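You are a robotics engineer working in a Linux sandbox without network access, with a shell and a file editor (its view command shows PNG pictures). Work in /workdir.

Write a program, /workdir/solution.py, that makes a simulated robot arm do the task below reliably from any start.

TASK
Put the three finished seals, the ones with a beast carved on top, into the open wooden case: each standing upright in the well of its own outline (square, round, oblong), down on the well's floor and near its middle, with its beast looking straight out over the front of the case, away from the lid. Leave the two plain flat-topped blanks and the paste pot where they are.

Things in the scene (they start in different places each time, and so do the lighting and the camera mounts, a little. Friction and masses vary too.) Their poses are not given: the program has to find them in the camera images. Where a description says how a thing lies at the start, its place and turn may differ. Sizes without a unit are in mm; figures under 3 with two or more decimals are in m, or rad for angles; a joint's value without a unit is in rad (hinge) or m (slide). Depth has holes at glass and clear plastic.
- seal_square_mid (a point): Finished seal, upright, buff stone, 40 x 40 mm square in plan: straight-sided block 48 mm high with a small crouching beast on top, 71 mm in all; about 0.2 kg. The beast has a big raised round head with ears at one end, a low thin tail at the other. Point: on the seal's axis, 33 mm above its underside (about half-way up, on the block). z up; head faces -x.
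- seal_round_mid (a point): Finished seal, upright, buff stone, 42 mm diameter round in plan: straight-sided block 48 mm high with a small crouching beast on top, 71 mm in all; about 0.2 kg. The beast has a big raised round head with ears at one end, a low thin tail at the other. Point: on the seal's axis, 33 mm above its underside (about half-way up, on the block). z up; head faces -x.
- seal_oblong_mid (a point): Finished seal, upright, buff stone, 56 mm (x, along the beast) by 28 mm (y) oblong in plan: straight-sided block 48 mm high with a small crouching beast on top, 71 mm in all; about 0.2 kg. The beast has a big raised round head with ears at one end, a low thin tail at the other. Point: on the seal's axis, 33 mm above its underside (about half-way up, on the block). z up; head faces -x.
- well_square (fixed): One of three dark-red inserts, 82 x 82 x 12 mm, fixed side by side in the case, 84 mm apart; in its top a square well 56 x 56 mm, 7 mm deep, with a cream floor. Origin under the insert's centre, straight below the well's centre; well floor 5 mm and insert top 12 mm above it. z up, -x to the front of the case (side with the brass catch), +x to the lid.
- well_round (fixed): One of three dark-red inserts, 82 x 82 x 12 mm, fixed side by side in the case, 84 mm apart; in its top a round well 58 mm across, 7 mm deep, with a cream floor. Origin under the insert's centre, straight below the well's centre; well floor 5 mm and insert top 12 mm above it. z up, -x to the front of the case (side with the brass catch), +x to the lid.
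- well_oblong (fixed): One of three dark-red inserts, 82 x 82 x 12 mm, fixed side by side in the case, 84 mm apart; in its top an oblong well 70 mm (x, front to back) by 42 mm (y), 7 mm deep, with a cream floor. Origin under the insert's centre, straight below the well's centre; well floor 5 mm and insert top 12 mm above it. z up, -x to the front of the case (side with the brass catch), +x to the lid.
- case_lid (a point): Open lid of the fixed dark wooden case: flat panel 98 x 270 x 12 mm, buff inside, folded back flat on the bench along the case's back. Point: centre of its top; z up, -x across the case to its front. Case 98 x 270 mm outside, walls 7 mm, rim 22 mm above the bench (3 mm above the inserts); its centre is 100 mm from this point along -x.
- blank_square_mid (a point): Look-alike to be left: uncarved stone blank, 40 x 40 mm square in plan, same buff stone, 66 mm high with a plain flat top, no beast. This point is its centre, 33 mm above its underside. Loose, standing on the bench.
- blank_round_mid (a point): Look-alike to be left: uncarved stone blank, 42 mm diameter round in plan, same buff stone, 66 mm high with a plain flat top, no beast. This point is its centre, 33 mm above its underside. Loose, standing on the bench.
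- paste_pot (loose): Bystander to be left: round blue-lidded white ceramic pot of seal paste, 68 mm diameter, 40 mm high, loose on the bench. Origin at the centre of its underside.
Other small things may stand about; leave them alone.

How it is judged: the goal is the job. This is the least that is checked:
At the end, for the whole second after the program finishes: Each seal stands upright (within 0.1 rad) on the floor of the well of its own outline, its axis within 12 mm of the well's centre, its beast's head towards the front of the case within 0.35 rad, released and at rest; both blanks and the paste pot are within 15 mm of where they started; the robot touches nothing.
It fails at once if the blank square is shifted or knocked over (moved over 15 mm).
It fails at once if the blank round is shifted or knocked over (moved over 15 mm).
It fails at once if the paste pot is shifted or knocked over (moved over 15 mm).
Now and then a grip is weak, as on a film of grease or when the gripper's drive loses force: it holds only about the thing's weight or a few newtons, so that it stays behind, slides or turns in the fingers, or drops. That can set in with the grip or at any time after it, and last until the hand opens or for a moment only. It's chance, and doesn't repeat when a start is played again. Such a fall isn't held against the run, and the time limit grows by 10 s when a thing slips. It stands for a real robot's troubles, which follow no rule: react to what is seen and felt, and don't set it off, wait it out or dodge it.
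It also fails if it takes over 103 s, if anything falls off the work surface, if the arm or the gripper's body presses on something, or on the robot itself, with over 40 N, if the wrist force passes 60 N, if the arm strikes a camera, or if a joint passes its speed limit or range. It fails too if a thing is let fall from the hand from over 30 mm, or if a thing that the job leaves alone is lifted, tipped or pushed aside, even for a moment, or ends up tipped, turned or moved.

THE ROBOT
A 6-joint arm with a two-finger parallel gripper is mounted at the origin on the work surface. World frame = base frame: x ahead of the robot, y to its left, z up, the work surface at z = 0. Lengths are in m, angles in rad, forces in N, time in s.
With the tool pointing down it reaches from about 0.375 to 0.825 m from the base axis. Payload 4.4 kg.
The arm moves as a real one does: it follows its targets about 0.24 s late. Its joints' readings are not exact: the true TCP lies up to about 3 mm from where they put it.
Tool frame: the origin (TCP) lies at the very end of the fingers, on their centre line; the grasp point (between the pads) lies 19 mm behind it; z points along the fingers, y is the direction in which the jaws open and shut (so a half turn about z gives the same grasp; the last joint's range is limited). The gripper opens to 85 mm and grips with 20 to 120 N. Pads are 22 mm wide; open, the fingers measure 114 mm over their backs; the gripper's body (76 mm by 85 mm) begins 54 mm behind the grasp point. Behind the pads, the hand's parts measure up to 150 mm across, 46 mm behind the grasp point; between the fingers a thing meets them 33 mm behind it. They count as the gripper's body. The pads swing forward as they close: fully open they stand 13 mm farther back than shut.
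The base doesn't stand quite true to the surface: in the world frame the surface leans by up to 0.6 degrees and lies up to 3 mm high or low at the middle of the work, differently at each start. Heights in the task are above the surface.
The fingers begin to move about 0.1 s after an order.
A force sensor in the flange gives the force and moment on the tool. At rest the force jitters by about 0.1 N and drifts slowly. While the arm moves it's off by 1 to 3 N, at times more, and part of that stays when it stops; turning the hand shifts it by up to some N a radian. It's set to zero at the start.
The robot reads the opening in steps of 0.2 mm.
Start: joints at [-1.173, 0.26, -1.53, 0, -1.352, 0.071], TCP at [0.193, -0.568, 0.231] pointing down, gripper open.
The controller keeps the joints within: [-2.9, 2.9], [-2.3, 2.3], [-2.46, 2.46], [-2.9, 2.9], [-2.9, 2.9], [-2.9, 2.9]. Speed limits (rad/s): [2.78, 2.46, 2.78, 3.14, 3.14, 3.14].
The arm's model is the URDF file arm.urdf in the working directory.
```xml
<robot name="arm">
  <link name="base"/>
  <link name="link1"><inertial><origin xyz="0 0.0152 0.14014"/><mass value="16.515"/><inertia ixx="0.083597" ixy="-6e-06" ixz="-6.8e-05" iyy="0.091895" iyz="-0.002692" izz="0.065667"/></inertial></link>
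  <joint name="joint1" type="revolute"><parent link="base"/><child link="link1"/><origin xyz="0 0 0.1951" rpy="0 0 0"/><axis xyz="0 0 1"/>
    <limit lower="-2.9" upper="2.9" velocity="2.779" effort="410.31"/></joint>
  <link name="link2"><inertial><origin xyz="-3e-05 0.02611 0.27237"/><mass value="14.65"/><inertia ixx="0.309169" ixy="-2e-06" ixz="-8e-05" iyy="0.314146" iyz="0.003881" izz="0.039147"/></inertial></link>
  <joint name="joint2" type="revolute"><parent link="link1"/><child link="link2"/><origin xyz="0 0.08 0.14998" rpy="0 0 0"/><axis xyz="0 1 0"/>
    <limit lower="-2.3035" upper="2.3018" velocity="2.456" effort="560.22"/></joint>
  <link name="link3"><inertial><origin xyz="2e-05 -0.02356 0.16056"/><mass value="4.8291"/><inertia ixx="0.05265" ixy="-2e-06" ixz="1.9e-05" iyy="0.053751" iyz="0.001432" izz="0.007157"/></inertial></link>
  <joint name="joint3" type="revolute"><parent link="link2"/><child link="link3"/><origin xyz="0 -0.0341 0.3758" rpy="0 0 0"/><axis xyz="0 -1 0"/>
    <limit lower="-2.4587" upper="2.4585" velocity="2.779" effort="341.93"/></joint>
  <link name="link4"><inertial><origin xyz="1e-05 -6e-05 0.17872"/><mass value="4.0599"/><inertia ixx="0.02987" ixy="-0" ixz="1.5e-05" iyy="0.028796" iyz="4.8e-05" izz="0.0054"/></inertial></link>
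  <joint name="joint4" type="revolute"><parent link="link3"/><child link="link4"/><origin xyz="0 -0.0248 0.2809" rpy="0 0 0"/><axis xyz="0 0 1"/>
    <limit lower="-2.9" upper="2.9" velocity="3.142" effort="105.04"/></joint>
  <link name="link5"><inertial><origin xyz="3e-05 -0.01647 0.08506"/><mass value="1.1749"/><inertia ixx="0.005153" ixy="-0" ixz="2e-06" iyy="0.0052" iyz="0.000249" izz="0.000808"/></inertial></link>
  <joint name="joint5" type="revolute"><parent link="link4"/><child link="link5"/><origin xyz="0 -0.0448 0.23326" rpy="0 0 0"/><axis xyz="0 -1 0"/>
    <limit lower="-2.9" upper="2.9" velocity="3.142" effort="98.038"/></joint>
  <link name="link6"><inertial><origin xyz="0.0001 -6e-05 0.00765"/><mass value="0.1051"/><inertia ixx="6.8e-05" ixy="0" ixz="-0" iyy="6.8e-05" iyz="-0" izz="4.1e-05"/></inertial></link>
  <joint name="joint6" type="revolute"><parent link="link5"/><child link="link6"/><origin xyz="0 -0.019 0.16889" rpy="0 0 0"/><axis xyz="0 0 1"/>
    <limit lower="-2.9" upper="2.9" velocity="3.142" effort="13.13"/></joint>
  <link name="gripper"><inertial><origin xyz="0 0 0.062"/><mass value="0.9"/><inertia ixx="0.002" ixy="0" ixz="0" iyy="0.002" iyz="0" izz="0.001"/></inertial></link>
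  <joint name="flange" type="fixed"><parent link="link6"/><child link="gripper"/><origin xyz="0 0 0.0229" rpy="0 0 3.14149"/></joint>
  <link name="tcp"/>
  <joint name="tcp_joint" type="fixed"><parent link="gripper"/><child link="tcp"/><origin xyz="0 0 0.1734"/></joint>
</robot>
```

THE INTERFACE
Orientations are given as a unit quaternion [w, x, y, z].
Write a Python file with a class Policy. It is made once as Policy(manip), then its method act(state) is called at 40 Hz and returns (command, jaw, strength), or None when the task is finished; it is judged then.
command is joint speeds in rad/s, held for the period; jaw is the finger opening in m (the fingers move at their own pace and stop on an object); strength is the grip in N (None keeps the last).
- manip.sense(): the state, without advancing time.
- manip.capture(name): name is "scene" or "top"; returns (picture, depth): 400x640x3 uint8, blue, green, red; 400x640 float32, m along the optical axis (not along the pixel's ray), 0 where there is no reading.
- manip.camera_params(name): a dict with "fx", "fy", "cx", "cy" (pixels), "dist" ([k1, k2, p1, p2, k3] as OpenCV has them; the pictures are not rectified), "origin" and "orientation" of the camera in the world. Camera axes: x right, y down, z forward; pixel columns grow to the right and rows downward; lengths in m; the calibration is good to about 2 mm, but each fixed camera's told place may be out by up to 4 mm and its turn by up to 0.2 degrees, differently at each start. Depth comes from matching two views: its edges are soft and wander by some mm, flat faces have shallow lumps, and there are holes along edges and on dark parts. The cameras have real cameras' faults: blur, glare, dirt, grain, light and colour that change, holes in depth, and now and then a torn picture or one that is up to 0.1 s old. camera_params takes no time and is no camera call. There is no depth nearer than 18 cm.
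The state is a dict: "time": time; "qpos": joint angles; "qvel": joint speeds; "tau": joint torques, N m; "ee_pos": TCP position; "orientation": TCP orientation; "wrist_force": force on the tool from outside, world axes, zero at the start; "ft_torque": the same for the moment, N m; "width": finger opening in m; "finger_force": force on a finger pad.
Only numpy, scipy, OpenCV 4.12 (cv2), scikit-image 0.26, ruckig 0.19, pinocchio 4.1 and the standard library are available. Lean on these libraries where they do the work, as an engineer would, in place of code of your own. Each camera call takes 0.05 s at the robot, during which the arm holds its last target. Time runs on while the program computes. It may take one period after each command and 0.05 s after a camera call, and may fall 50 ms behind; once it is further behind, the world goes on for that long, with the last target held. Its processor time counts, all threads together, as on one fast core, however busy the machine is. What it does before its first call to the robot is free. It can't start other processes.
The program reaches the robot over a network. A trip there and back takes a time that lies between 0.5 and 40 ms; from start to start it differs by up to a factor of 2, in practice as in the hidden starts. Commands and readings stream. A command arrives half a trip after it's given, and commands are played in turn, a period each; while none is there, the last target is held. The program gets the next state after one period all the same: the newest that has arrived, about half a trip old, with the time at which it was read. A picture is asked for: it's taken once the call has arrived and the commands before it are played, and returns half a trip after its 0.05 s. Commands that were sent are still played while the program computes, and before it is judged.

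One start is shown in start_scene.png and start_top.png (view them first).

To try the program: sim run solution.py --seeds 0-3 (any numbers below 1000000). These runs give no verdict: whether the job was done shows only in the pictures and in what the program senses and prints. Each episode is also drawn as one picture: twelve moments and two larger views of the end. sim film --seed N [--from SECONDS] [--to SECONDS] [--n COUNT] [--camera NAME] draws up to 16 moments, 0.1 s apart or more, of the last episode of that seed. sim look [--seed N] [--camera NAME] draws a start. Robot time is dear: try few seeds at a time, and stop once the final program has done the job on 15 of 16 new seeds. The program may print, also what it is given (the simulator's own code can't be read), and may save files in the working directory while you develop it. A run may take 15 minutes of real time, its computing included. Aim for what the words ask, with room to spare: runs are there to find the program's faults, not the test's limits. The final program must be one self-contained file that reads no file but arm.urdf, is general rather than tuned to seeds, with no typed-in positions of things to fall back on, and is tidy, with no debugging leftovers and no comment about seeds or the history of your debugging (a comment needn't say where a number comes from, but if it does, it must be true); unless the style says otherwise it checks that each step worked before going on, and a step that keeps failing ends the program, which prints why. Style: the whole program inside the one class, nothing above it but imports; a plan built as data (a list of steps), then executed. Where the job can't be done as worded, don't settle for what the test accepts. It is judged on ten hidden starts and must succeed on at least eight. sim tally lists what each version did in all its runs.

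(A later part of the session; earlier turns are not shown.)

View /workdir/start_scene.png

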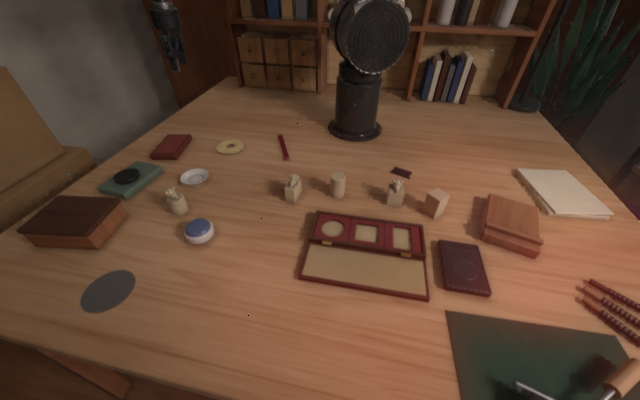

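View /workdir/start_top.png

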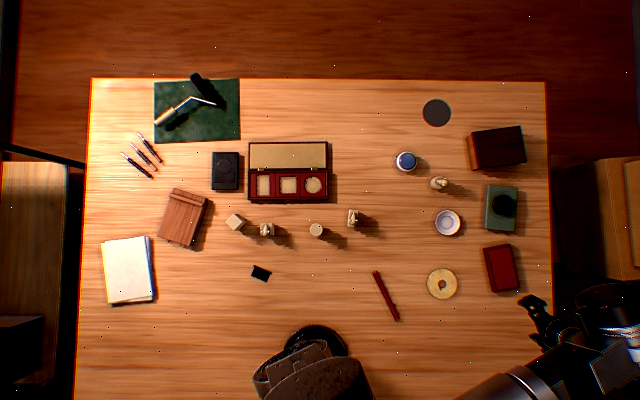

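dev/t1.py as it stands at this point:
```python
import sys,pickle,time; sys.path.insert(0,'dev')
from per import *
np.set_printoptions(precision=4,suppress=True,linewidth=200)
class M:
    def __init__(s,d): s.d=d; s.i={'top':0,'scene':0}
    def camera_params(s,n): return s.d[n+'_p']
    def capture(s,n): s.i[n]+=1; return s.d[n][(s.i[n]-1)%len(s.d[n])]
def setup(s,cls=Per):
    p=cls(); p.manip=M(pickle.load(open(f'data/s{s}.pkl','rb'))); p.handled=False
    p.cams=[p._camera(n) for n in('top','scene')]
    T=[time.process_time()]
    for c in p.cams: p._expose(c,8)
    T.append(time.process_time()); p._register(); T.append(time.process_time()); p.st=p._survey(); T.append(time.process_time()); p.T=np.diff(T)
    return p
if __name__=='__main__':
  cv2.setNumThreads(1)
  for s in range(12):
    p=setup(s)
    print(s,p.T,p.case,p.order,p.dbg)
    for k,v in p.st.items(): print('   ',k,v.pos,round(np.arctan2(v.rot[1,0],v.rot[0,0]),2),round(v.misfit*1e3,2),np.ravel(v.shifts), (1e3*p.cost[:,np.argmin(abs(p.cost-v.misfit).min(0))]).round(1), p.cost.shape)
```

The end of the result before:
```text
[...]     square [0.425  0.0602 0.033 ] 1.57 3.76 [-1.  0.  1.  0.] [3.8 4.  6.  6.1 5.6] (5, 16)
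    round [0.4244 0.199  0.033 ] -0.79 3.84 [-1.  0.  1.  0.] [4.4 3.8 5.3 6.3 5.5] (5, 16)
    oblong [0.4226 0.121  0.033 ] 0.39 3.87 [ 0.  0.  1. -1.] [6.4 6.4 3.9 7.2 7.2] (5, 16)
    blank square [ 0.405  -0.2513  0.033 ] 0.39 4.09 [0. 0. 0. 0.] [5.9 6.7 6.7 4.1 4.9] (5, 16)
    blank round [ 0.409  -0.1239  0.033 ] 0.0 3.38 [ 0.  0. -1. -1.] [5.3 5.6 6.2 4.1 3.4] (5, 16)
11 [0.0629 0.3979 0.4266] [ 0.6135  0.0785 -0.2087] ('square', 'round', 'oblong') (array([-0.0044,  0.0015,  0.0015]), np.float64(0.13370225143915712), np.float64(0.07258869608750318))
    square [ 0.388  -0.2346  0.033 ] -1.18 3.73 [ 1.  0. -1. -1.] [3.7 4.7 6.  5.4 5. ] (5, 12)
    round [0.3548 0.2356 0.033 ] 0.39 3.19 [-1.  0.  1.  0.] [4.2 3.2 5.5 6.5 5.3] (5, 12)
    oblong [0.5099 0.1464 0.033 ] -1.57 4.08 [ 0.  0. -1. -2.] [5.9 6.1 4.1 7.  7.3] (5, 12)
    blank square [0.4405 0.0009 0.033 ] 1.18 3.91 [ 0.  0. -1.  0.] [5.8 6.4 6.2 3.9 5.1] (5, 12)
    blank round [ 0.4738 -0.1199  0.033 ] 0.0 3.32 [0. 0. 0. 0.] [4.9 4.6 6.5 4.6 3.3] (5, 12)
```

```bash
cd /workdir; cat > dev/t2.py <<'E'
import sys; sys.path.insert(0,'dev')
from t1 import *
cv2.setNumThreads(1)
def beast(v):
    v=np.asarray(v)
    hx,hz,hr,ex,ey,ez,er,sx,sz,sr,bx,bz,br,rx,rz,rr,tx,tz,tr,px,py,pz,pr,sround,sob=v
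    out={}
    for k,s in (('square',1),('round',sround/10),('oblong',sob/10)):
        out[k]=1e-3*np.array([[hx*s,0,hz,hr],[hx*s+ex,ey,ez,er],[hx*s+ex,-ey,ez,er],[hx*s+sx,0,sz,sr],[bx*s,0,bz,br],[rx*s,0,rz,rr],[tx*s,0,tz,tr],[hx*s+px,py,pz,pr],[hx*s+px,-py,pz,pr]])
    return out
V0=np.array([-8,59,10.5, 0,9,67,3.5, -9,57,4, 3,53,7.5, 10,52,5, 16,51,3, -4,8,50,3, 10,13.])
def gn(f,x,steps,n=4):
    x=x.copy()
    for it in range(n):
        r=f(x); J=np.array([(f(x+d)-f(x-d))/2 for d in np.diag(steps)]).T
        dx=-np.linalg.solve(J.T@J+1e-9*np.eye(len(x)),J.T@r); x+=np.clip(dx*1.3,-4,4)*steps
    return x
class Item:
    def __init__(s,p,st,cam):
        s.p,s.k,s.cam,s.st=p,st.kind,cam,st
        s.x=np.r_[st.pos[:2],np.arctan2(st.rot[1,0],st.rot[0,0])]
        s.pa=p._stone_patch(cam,st.pos,st.others,3); s.prep()
    def prep(s):
        s.p._picture_terms(s.pa,SimpleNamespace(kind=s.k,pos=np.r_[s.x[:2],.033],rot=Per._turn(s.x[2])))
        r=s.raw(s.x); s.sc=1.48*np.median(abs(r),0); s.pa.trust=1/(1+((r/s.sc)**2).sum(1)/8)
    def raw(s,x): return s.p._residuals(s.pa,s.k,np.r_[x[:2],.033],Per._turn(x[2]))[0]
    def f(s,x=None): return (s.raw(s.x if x is None else x)/s.sc*np.sqrt(s.pa.trust)[:,None]).ravel()
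    def fit(s,n=2):
        for i in range(n):
            s.x=gn(s.f,s.x,np.array([.0007,.0007,.05]),2); s.prep()
def report(items):
    D={}
    for a,b in zip(items[::2],items[1::2]):
        D.setdefault(a.k,[]).append(a.x-b.x)
    for k,d in D.items():
        d=np.array(d); print(k,'yaw',d[:,2].round(2),'rms',np.sqrt((d**2).mean(0)))
    print('noise',np.mean([np.log(i.sc) for i in items[::2]]),np.mean([np.log(i.sc) for i in items[1::2]]))
def mk():
    items=[]
    for s in range(12):
        p=setup(s)
        for k in Per.SEALS:
            for c in p.cams: items.append(Item(p,p.st[k],c))
    return items
def sheet(items,fn):
    rows=[]
    for it in items:
        pa=it.pa; r=it.raw(it.x); o=[]
        for a in (pa.channels[:,0],pa.channels[:,0]+r[:,0]):
            im=np.zeros(pa.used.shape); im[pa.used]=(a-1)/pa.channels[:,0].std()*40+128
            o.append(cv2.resize(np.clip(im,0,255).astype(np.uint8),(156,156),interpolation=cv2.INTER_CUBIC))
        rows.append(np.hstack(o))
    cv2.imwrite(fn,np.vstack([np.hstack(rows[i:i+6]) for i in range(0,len(rows),6)]))
if __name__=='__main__':
    v=V0.copy(); Per.BEAST=beast(v); items=mk()
    for it in items: it.fit(4)
    report(items)
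    for rnd in range(6):
        def f(v):
            Per.BEAST=beast(v); return np.concatenate([it.f() for it in items]+[(v-V0)*2])
        v=gn(f,v,np.full(len(v),.5),1); Per.BEAST=beast(v); print(v.round(1).tolist())
        for it in items: it.fit(1)
        report(items)
    np.save('data/beast.npy',v); sheet(items[:48],'pics/fit.png')
E
export OMP_NUM_THREADS=1 OPENBLAS_NUM_THREADS=1; time python3 dev/t2.py
```

View /workdir/pics/fit.png

```text
square yaw [ 0.02  0.1   0.   -0.06 -0.03 -0.04 -0.    0.38  0.   -0.02  0.08  0.45] rms [0.0027 0.0043 0.1758]
round yaw [ 0.01  0.11  0.03  0.28  0.26  0.03  0.01  0.   -0.06  0.11 -0.18  0.02] rms [0.0023 0.0033 0.133 ]
oblong yaw [ 0.07  0.05  0.02 -0.04 -0.01 -0.15  0.02 -0.02 -0.    0.07  0.03  0.17] rms [0.0023 0.0022 0.0732]
noise -2.8351322463746182 -4.1938670174610255
[-8.8, 59.0, 11.6, 1.9, 9.9, 67.2, 4.3, -9.0, 56.8, 4.2, 2.5, 53.5, 7.8, 9.9, 51.7, 5.4, 15.9, 51.1, 2.8, -3.9, 8.8, 50.3, 2.6, 10.4, 12.3]
square yaw [-0.02  0.1   0.03 -0.07 -0.01 -0.02  0.02  0.41  0.01 -0.01  0.08  0.58] rms [0.0031 0.0049 0.21  ]
round yaw [-0.02  0.09 -0.01  0.17  0.22  0.08 -0.02  0.01  0.03  0.1  -0.11 -0.01] rms [0.0022 0.0033 0.0985]
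oblong yaw [ 0.05  0.03  0.03 -0.03  0.   -0.1   0.02 -0.01  0.    0.03  0.04  0.15] rms [0.0022 0.0019 0.0582]
noise -2.8635278670924613 -4.225989468600163
[-9.5, 58.9, 12.4, 2.6, 10.3, 67.2, 4.6, -9.2, 56.4, 4.4, 1.8, 53.6, 8.3, 9.7, 51.6, 5.7, 16.0, 51.4, 2.9, -3.9, 9.3, 50.6, 2.2, 10.5, 11.3]
square yaw [-0.03  0.1   0.04 -0.06  0.01 -0.02  0.03  0.43  0.02  0.01  0.08  0.59] rms [0.0032 0.0054 0.2158]
round yaw [-0.02  0.09 -0.    0.15  0.18  0.09 -0.04  0.    0.03  0.07 -0.07 -0.02] rms [0.0023 0.0032 0.0825]
oblong yaw [ 0.04  0.02  0.03 -0.03 -0.01 -0.08  0.02 -0.01  0.02  0.02  0.03  0.12] rms [0.0019 0.0016 0.047 ]
noise -2.88623292723852 -4.238082321891931
[-10.0, 59.0, 12.7, 2.8, 10.4, 67.3, 4.7, -9.0, 57.6, 4.8, 1.0, 53.7, 8.8, 9.2, 51.7, 6.0, 16.2, 50.9, 3.1, -3.5, 8.9, 50.4, 2.3, 10.4, 10.7]
square yaw [-0.03  0.09  0.03 -0.05  0.01 -0.01  0.02  0.45  0.04  0.01  0.08  0.6 ] rms [0.0034 0.0054 0.2208]
round yaw [-0.03  0.08  0.01  0.08  0.17  0.09 -0.03  0.    0.08  0.09 -0.04 -0.02] rms [0.0023 0.0031 0.0746]
oblong yaw [ 0.04  0.01  0.02 -0.02  0.   -0.08  0.02  0.    0.03  0.01  0.03  0.1 ] rms [0.0017 0.0016 0.0423]
noise -2.892296157424495 -4.2389194842335955
[-10.2, 59.1, 12.7, 2.9, 10.4, 67.3, 4.8, -9.3, 56.9, 4.6, 0.8, 53.7, 8.9, 9.1, 51.7, 6.1, 16.4, 50.7, 3.3, -3.8, 8.5, 50.9, 2.7, 10.4, 10.5]
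square yaw [-0.03  0.09  0.03 -0.04  0.01  0.    0.03  0.51  0.04  0.01  0.08  0.59] rms [0.0036 0.0053 0.2288]
round yaw [-0.04  0.06 -0.03 -0.01  0.17  0.11 -0.04  0.02  0.06  0.07 -0.02 -0.02] rms [0.0023 0.003  0.0701]
oblong yaw [ 0.04  0.01  0.02 -0.02 -0.   -0.05  0.02  0.01  0.04  0.01  0.03  0.11] rms [0.0016 0.0015 0.0405]
noise -2.8962024391971806 -4.238791333383149
[-10.3, 59.1, 12.8, 3.0, 10.5, 67.4, 4.8, -8.9, 57.0, 4.9, 0.8, 53.7, 8.9, 9.0, 51.8, 6.1, 16.4, 50.4, 3.4, -3.3, 8.2, 51.1, 3.0, 10.4, 10.4]
square yaw [-0.02  0.08  0.04 -0.04 -0.    0.    0.02  0.55  0.04  0.01  0.08  0.57] rms [0.0037 0.0053 0.2324]
round yaw [-0.03  0.08 -0.04 -0.05  0.16  0.12 -0.04  0.04  0.1   0.08 -0.01 -0.03] rms [0.0023 0.0029 0.0768]
oblong yaw [ 0.04  0.01  0.02 -0.01 -0.   -0.02  0.    0.01  0.04  0.01  0.03  0.11] rms [0.0016 0.0015 0.0377]
noise -2.894867289002836 -4.233529481135654
[-10.4, 59.2, 12.8, 3.0, 10.5, 67.5, 4.8, -8.8, 56.9, 5.0, 0.7, 53.7, 9.0, 8.9, 51.8, 6.2, 16.4, 50.5, 3.5, -3.3, 7.6, 51.4, 3.4, 10.4, 10.4]
square yaw [-0.02  0.08  0.04 -0.04 -0.01  0.01  0.01  0.61  0.03  0.01  0.09  0.6 ] rms [0.0038 0.0053 0.2506]
round yaw [-0.03  0.08 -0.03 -0.06  0.15  0.1  -0.02  0.02  0.11  0.08  0.01 -0.04] rms [0.0023 0.0028 0.0738]
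oblong yaw [ 0.04  0.01  0.03 -0.01  0.01  0.    0.    0.01  0.05  0.02  0.03  0.11] rms [0.0016 0.0015 0.0383]
noise -2.8957077804986238 -4.235669701337773

real	2m12.421s
user	1m52.788s
sys	0m18.793s
```

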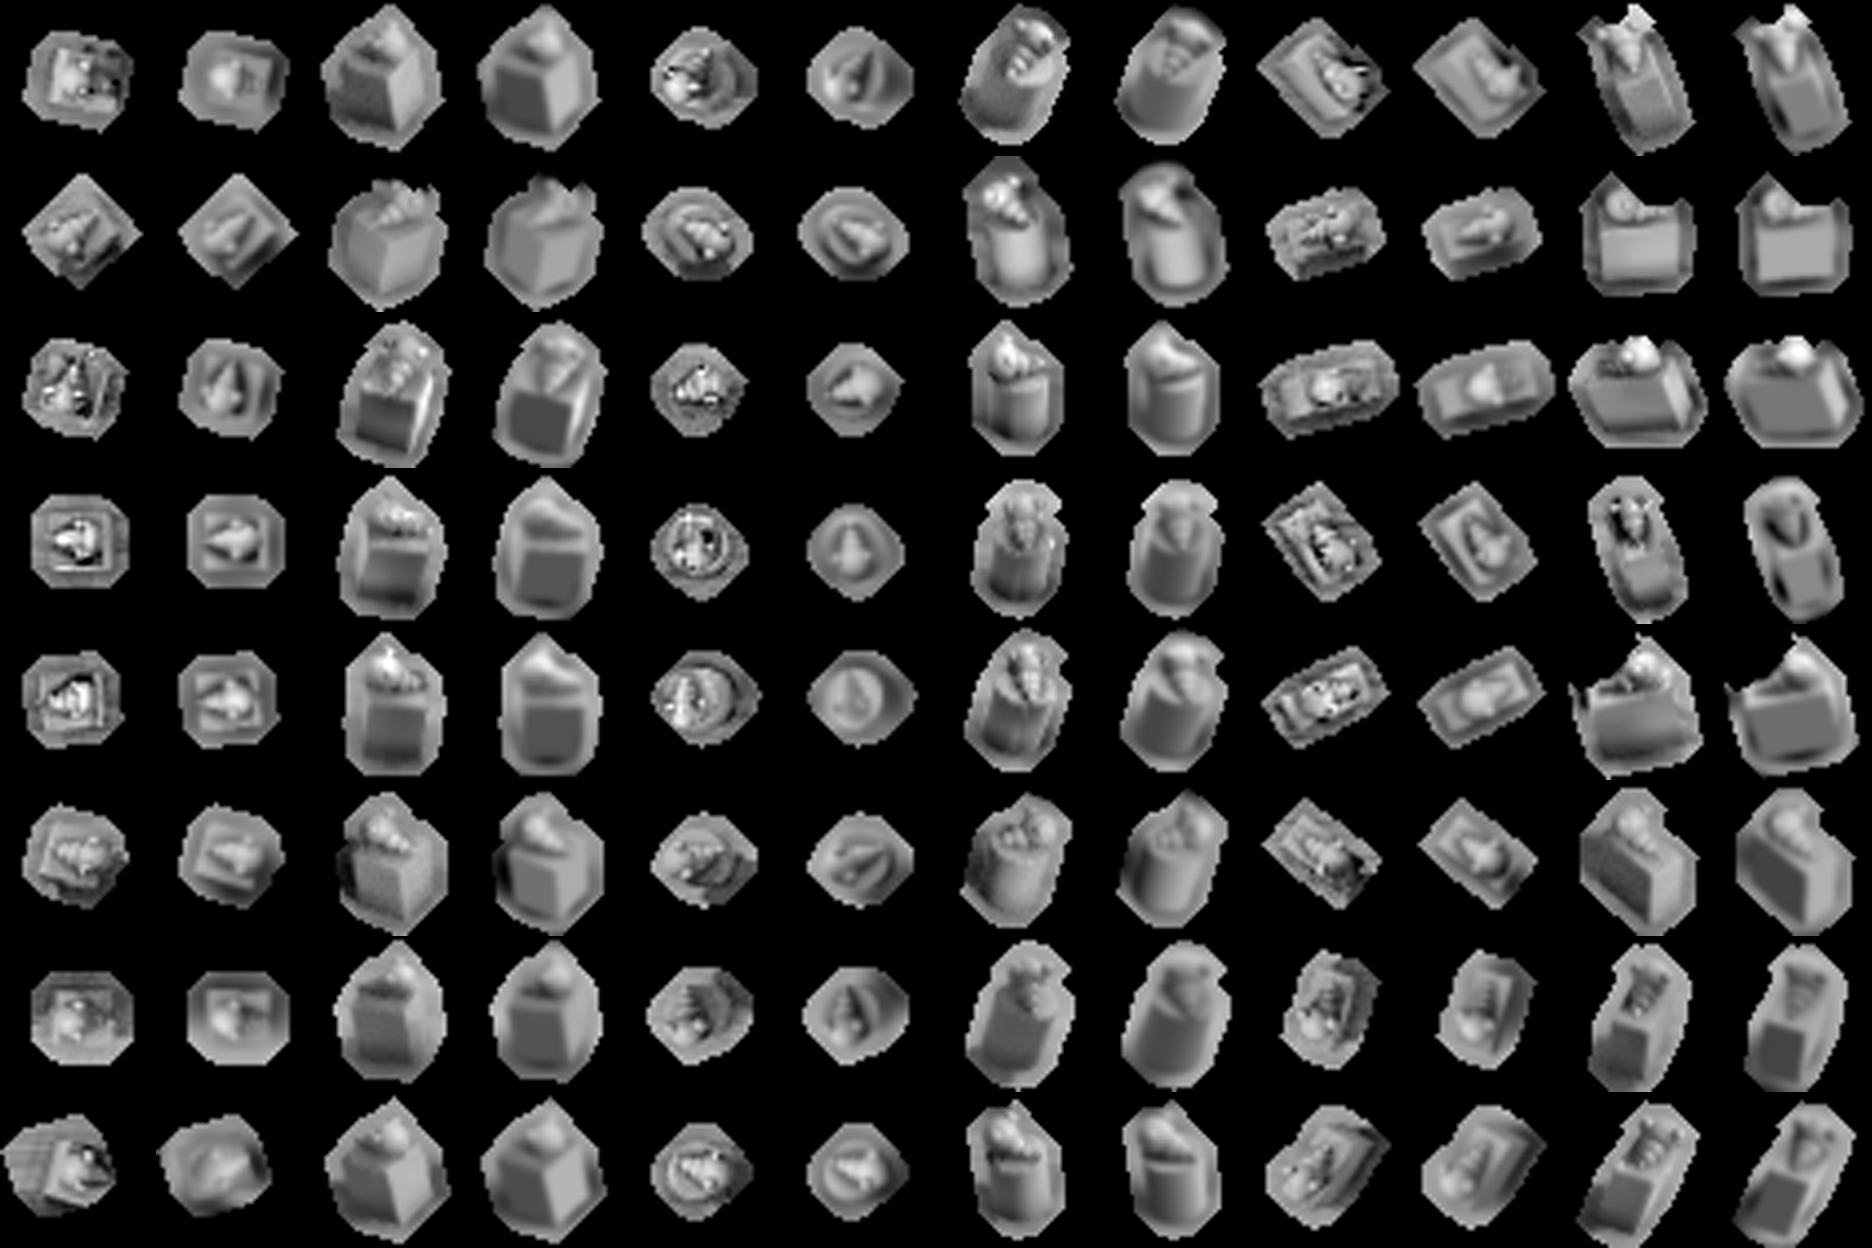

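```bash
cd /workdir; cat > dev/t3.py <<'E'
import sys; sys.path.insert(0,'dev')
from t2 import *
v=np.load('data/beast.npy'); v[-2:]=10; Per.BEAST=beast(v)
items=mk()
for a,b in zip(items[::2],items[1::2]):
    b.fit(4); a.x=b.x.copy(); a.prep(); a.fit(3)
report(items)
for bl in (.3,.45,.6,.75,.9):
    Per.BLUR={'top':bl,'scene':bl}
    print(bl,[np.mean([np.log(np.mean(abs(it.raw(it.x)),0)) for it in items[k::2]],0) for k in (0,1)])
Per.BLUR={'top':.5,'scene':.6}
for bl in (.6,.8,1,1.2,1.4,1.7):
    Per.DEPTH_BLUR=bl; out=[]
    for it in items:
        out.append(it.p._match([it.pa],it.k,np.r_[it.x[:2],.033],Per._turn(it.x[2]))[0])
    print('depth',bl,np.mean(out[::2]),np.mean(out[1::2]))
for pre,bl in ((0,.4),(.5,.55),(.7,.7),(.9,.9)):
    Per.BLUR['top']=bl
    for a,b in zip(items[::2],items[1::2]):
        c=a.cam.colour if not pre else cv2.GaussianBlur(a.cam.colour,(0,0),pre)
        a.pa.colour=c[a.pa.window]; a.x=b.x.copy(); a.prep(); a.fit(3); b.fit(1)
    print(pre); report(items)
E
export OMP_NUM_THREADS=1 OPENBLAS_NUM_THREADS=1; time python3 dev/t3.py
```

```text
square yaw [ 0.    0.08  0.03 -0.04 -0.    0.01  0.01  0.01  0.04  0.01  0.08  0.07] rms [0.0011 0.0013 0.0441]
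round yaw [ 0.05  0.07 -0.01  0.15  0.08  0.   -0.01 -0.01  0.03  0.07 -0.01 -0.04] rms [0.0018 0.0012 0.0593]
oblong yaw [ 0.04 -0.01  0.01 -0.    0.    0.    0.    0.01  0.04  0.01  0.02  0.09] rms [0.0015 0.0011 0.0334]
noise -2.916230030340566 -4.233583813409339
0.3 [array([-2.8913, -2.9922]), array([-3.7188, -4.7287])]
0.45 [array([-2.9084, -3.0046]), array([-3.7671, -4.8046])]
0.6 [array([-2.9011, -2.9968]), array([-3.8182, -4.8929])]
0.75 [array([-2.8778, -2.976 ]), array([-3.8392, -4.9325])]
0.9 [array([-2.8551, -2.9541]), array([-3.8462, -4.9444])]
depth 0.6 0.004454558 0.0031002848
depth 0.8 0.004045056 0.0028591482
depth 1 0.0037266351 0.0027764316
depth 1.2 0.0035135369 0.0028432282
depth 1.4 0.0034193795 0.0030349076
depth 1.7 0.0034965302 0.0034597048
0
square yaw [ 0.    0.07  0.04 -0.03 -0.    0.01  0.02  0.01  0.03 -0.    0.06  0.04] rms [0.001  0.0013 0.0344]
round yaw [ 0.04  0.05 -0.06  0.09  0.04  0.    0.02 -0.01  0.02  0.04  0.01 -0.04] rms [0.0016 0.0008 0.0417]
oblong yaw [ 0.03 -0.02  0.02 -0.   -0.01  0.02  0.01  0.01  0.04  0.02  0.02  0.08] rms [0.0013 0.0008 0.0302]
noise -2.941147564179224 -4.20428293651157
0.5
square yaw [-0.01  0.09  0.05 -0.04  0.    0.01 -0.    0.01  0.02 -0.01  0.06  0.05] rms [0.0011 0.0014 0.0383]
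round yaw [ 0.05  0.05 -0.04  0.09  0.05  0.01 -0.   -0.01  0.02  0.03 -0.   -0.04] rms [0.0017 0.001  0.0414]
oblong yaw [ 0.02 -0.    0.03 -0.01  0.    0.01  0.02  0.02  0.03  0.03  0.04  0.1 ] rms [0.0013 0.0009 0.0361]
noise -3.21337400491616 -4.202388351577935
0.7
square yaw [-0.03  0.08  0.04 -0.03  0.03 -0.    0.02 -0.01  0.01  0.    0.04  0.06] rms [0.0013 0.0015 0.0368]
round yaw [ 0.06  0.06 -0.04  0.05  0.07 -0.01 -0.01 -0.03  0.03  0.05  0.02 -0.04] rms [0.0017 0.0014 0.0433]
oblong yaw [ 0.06  0.02  0.03 -0.01  0.02 -0.    0.05  0.01  0.04  0.04  0.04  0.1 ] rms [0.0012 0.0011 0.0431]
noise -3.4723352375946357 -4.204060339351214
0.9
square yaw [-0.03  0.07  0.03 -0.01  0.05 -0.01  0.02 -0.01  0.02 -0.01  0.01  0.09] rms [0.0013 0.0016 0.0384]
round yaw [ 0.01  0.13  0.02 -0.09  0.02 -0.03 -0.01 -0.02  0.03  0.04  0.03 -0.01] rms [0.0019 0.0021 0.0497]
oblong yaw [ 0.06  0.03  0.04 -0.02  0.05 -0.01  0.07  0.02  0.05  0.07  0.05  0.07] rms [0.0012 0.0014 0.049 ]
noise -3.6766577098541364 -4.203820811213949

real	0m59.724s
user	0m51.846s
sys	0m7.426s
```

```bash
cd /workdir; python3 - <<'E'
import pickle,numpy as np
np.set_printoptions(precision=2,suppress=True,linewidth=200)
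log,_=pickle.load(open('data/close2.pkl','rb'))
for i in list(range(236,330,3)):
    l=log[i]; print(round(l['time'],3),(l['qt']-log[236]['qt'])[[1,2,4]]*1e3,(l['qpos']-log[236]['qt'])[[1,2,4]]*1e3)
L=log[1:180]; t=np.array([l['time'] for l in L]); qt=np.array([l['qt'] for l in L]); q=np.array([l['qpos'] for l in L])
for j in (0,1,2,4,5):
    best=[]
    for d in np.arange(0,.3,.01):
      for tau in np.arange(0.001,.25,.01):
        u=np.interp(t-d,t,qt[:,j]); y=u.copy()
        for k in range(1,len(y)): y[k]=y[k-1]+(u[k]-y[k-1])*.025/(tau+.025)
        best.append((np.std(y-q[:,j]),d,tau))
    print(j,min(best))
E
```

```text
6.35 [0. 0. 0.] [3.7  0.19 4.5 ]
6.425 [-5.47  0.84 -6.31] [3.72 0.19 4.47]
6.5 [-13.75   2.21 -15.96] [3.72 0.18 4.5 ]
6.575 [-24.75   4.23 -28.98] [3.54 0.11 4.5 ]
6.65 [-38.08   7.   -45.08] [ 1.87 -0.05  1.89]
6.725 [-53.19  10.6  -63.79] [-2.87 -0.06 -8.56]
6.8 [-69.38  15.04 -84.42] [-12.74  -0.09 -23.16]
6.875 [ -85.9    20.26 -106.16] [-27.75  -0.06 -39.54]
6.95 [-102.04   26.09 -128.13] [-46.1    2.38 -58.  ]
7.025 [-117.16   32.29 -149.45] [-65.51   8.58 -77.82]
7.1 [-130.74   38.55 -169.29] [-83.99  16.66 -98.63]
7.175 [-142.41   44.49 -186.91] [-100.55   24.34 -119.79]
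7.25 [-151.94   49.78 -201.73] [-114.92   30.96 -140.46]
7.325 [-159.24   54.12 -213.36] [-127.36   36.78 -159.92]
7.4 [-164.35   57.32 -221.67] [-138.12   42.26 -177.44]
7.475 [-167.46   59.33 -226.79] [-147.33   47.47 -192.49]
7.55 [-168.92   60.3  -229.22] [-154.95   52.05 -204.73]
7.625 [-169.28   60.54 -229.82] [-160.77   55.67 -214.02]
7.7 [-169.29   60.54 -229.83] [-164.72   58.05 -220.47]
7.775 [-169.29   60.54 -229.83] [-166.9    59.39 -224.55]
7.85 [-169.29   60.54 -229.83] [-167.78   59.97 -226.92]
7.925 [-169.29   60.54 -229.83] [-167.9    60.23 -228.26]
8.0 [-169.29   60.54 -229.83] [-167.9    60.43 -229.02]
8.075 [-169.29   60.54 -229.83] [-167.9    60.59 -229.42]
8.15 [-169.29   60.54 -229.83] [-167.99   60.76 -229.61]
8.225 [-169.24   60.65 -229.9 ] [-168.56   60.9  -229.73]
8.3 [-168.93   61.39 -230.32] [-169.35   60.98 -229.75]
8.375 [-168.12   63.3  -231.42] [-169.95   61.06 -229.85]
8.45 [-166.6    66.85 -233.44] [-170.13   61.31 -230.13]
8.525 [-164.15   72.45 -236.6 ] [-170.13   62.16 -230.73]
8.6 [-160.56   80.48 -241.04] [-170.14   63.97 -231.98]
8.675 [-155.59   91.3  -246.89] [-170.12   67.4  -233.99]
0 (np.float64(0.001202770080740914), np.float64(0.15), np.float64(0.10099999999999998))
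1 (np.float64(0.0031405517738169347), np.float64(0.21), np.float64(0.040999999999999995))
2 (np.float64(0.0012765951112706441), np.float64(0.17), np.float64(0.08099999999999999))
4 (np.float64(0.0009406366322122863), np.float64(0.13), np.float64(0.12099999999999998))
5 (np.float64(0.0015445512377948267), np.float64(0.13), np.float64(0.12099999999999998))
```

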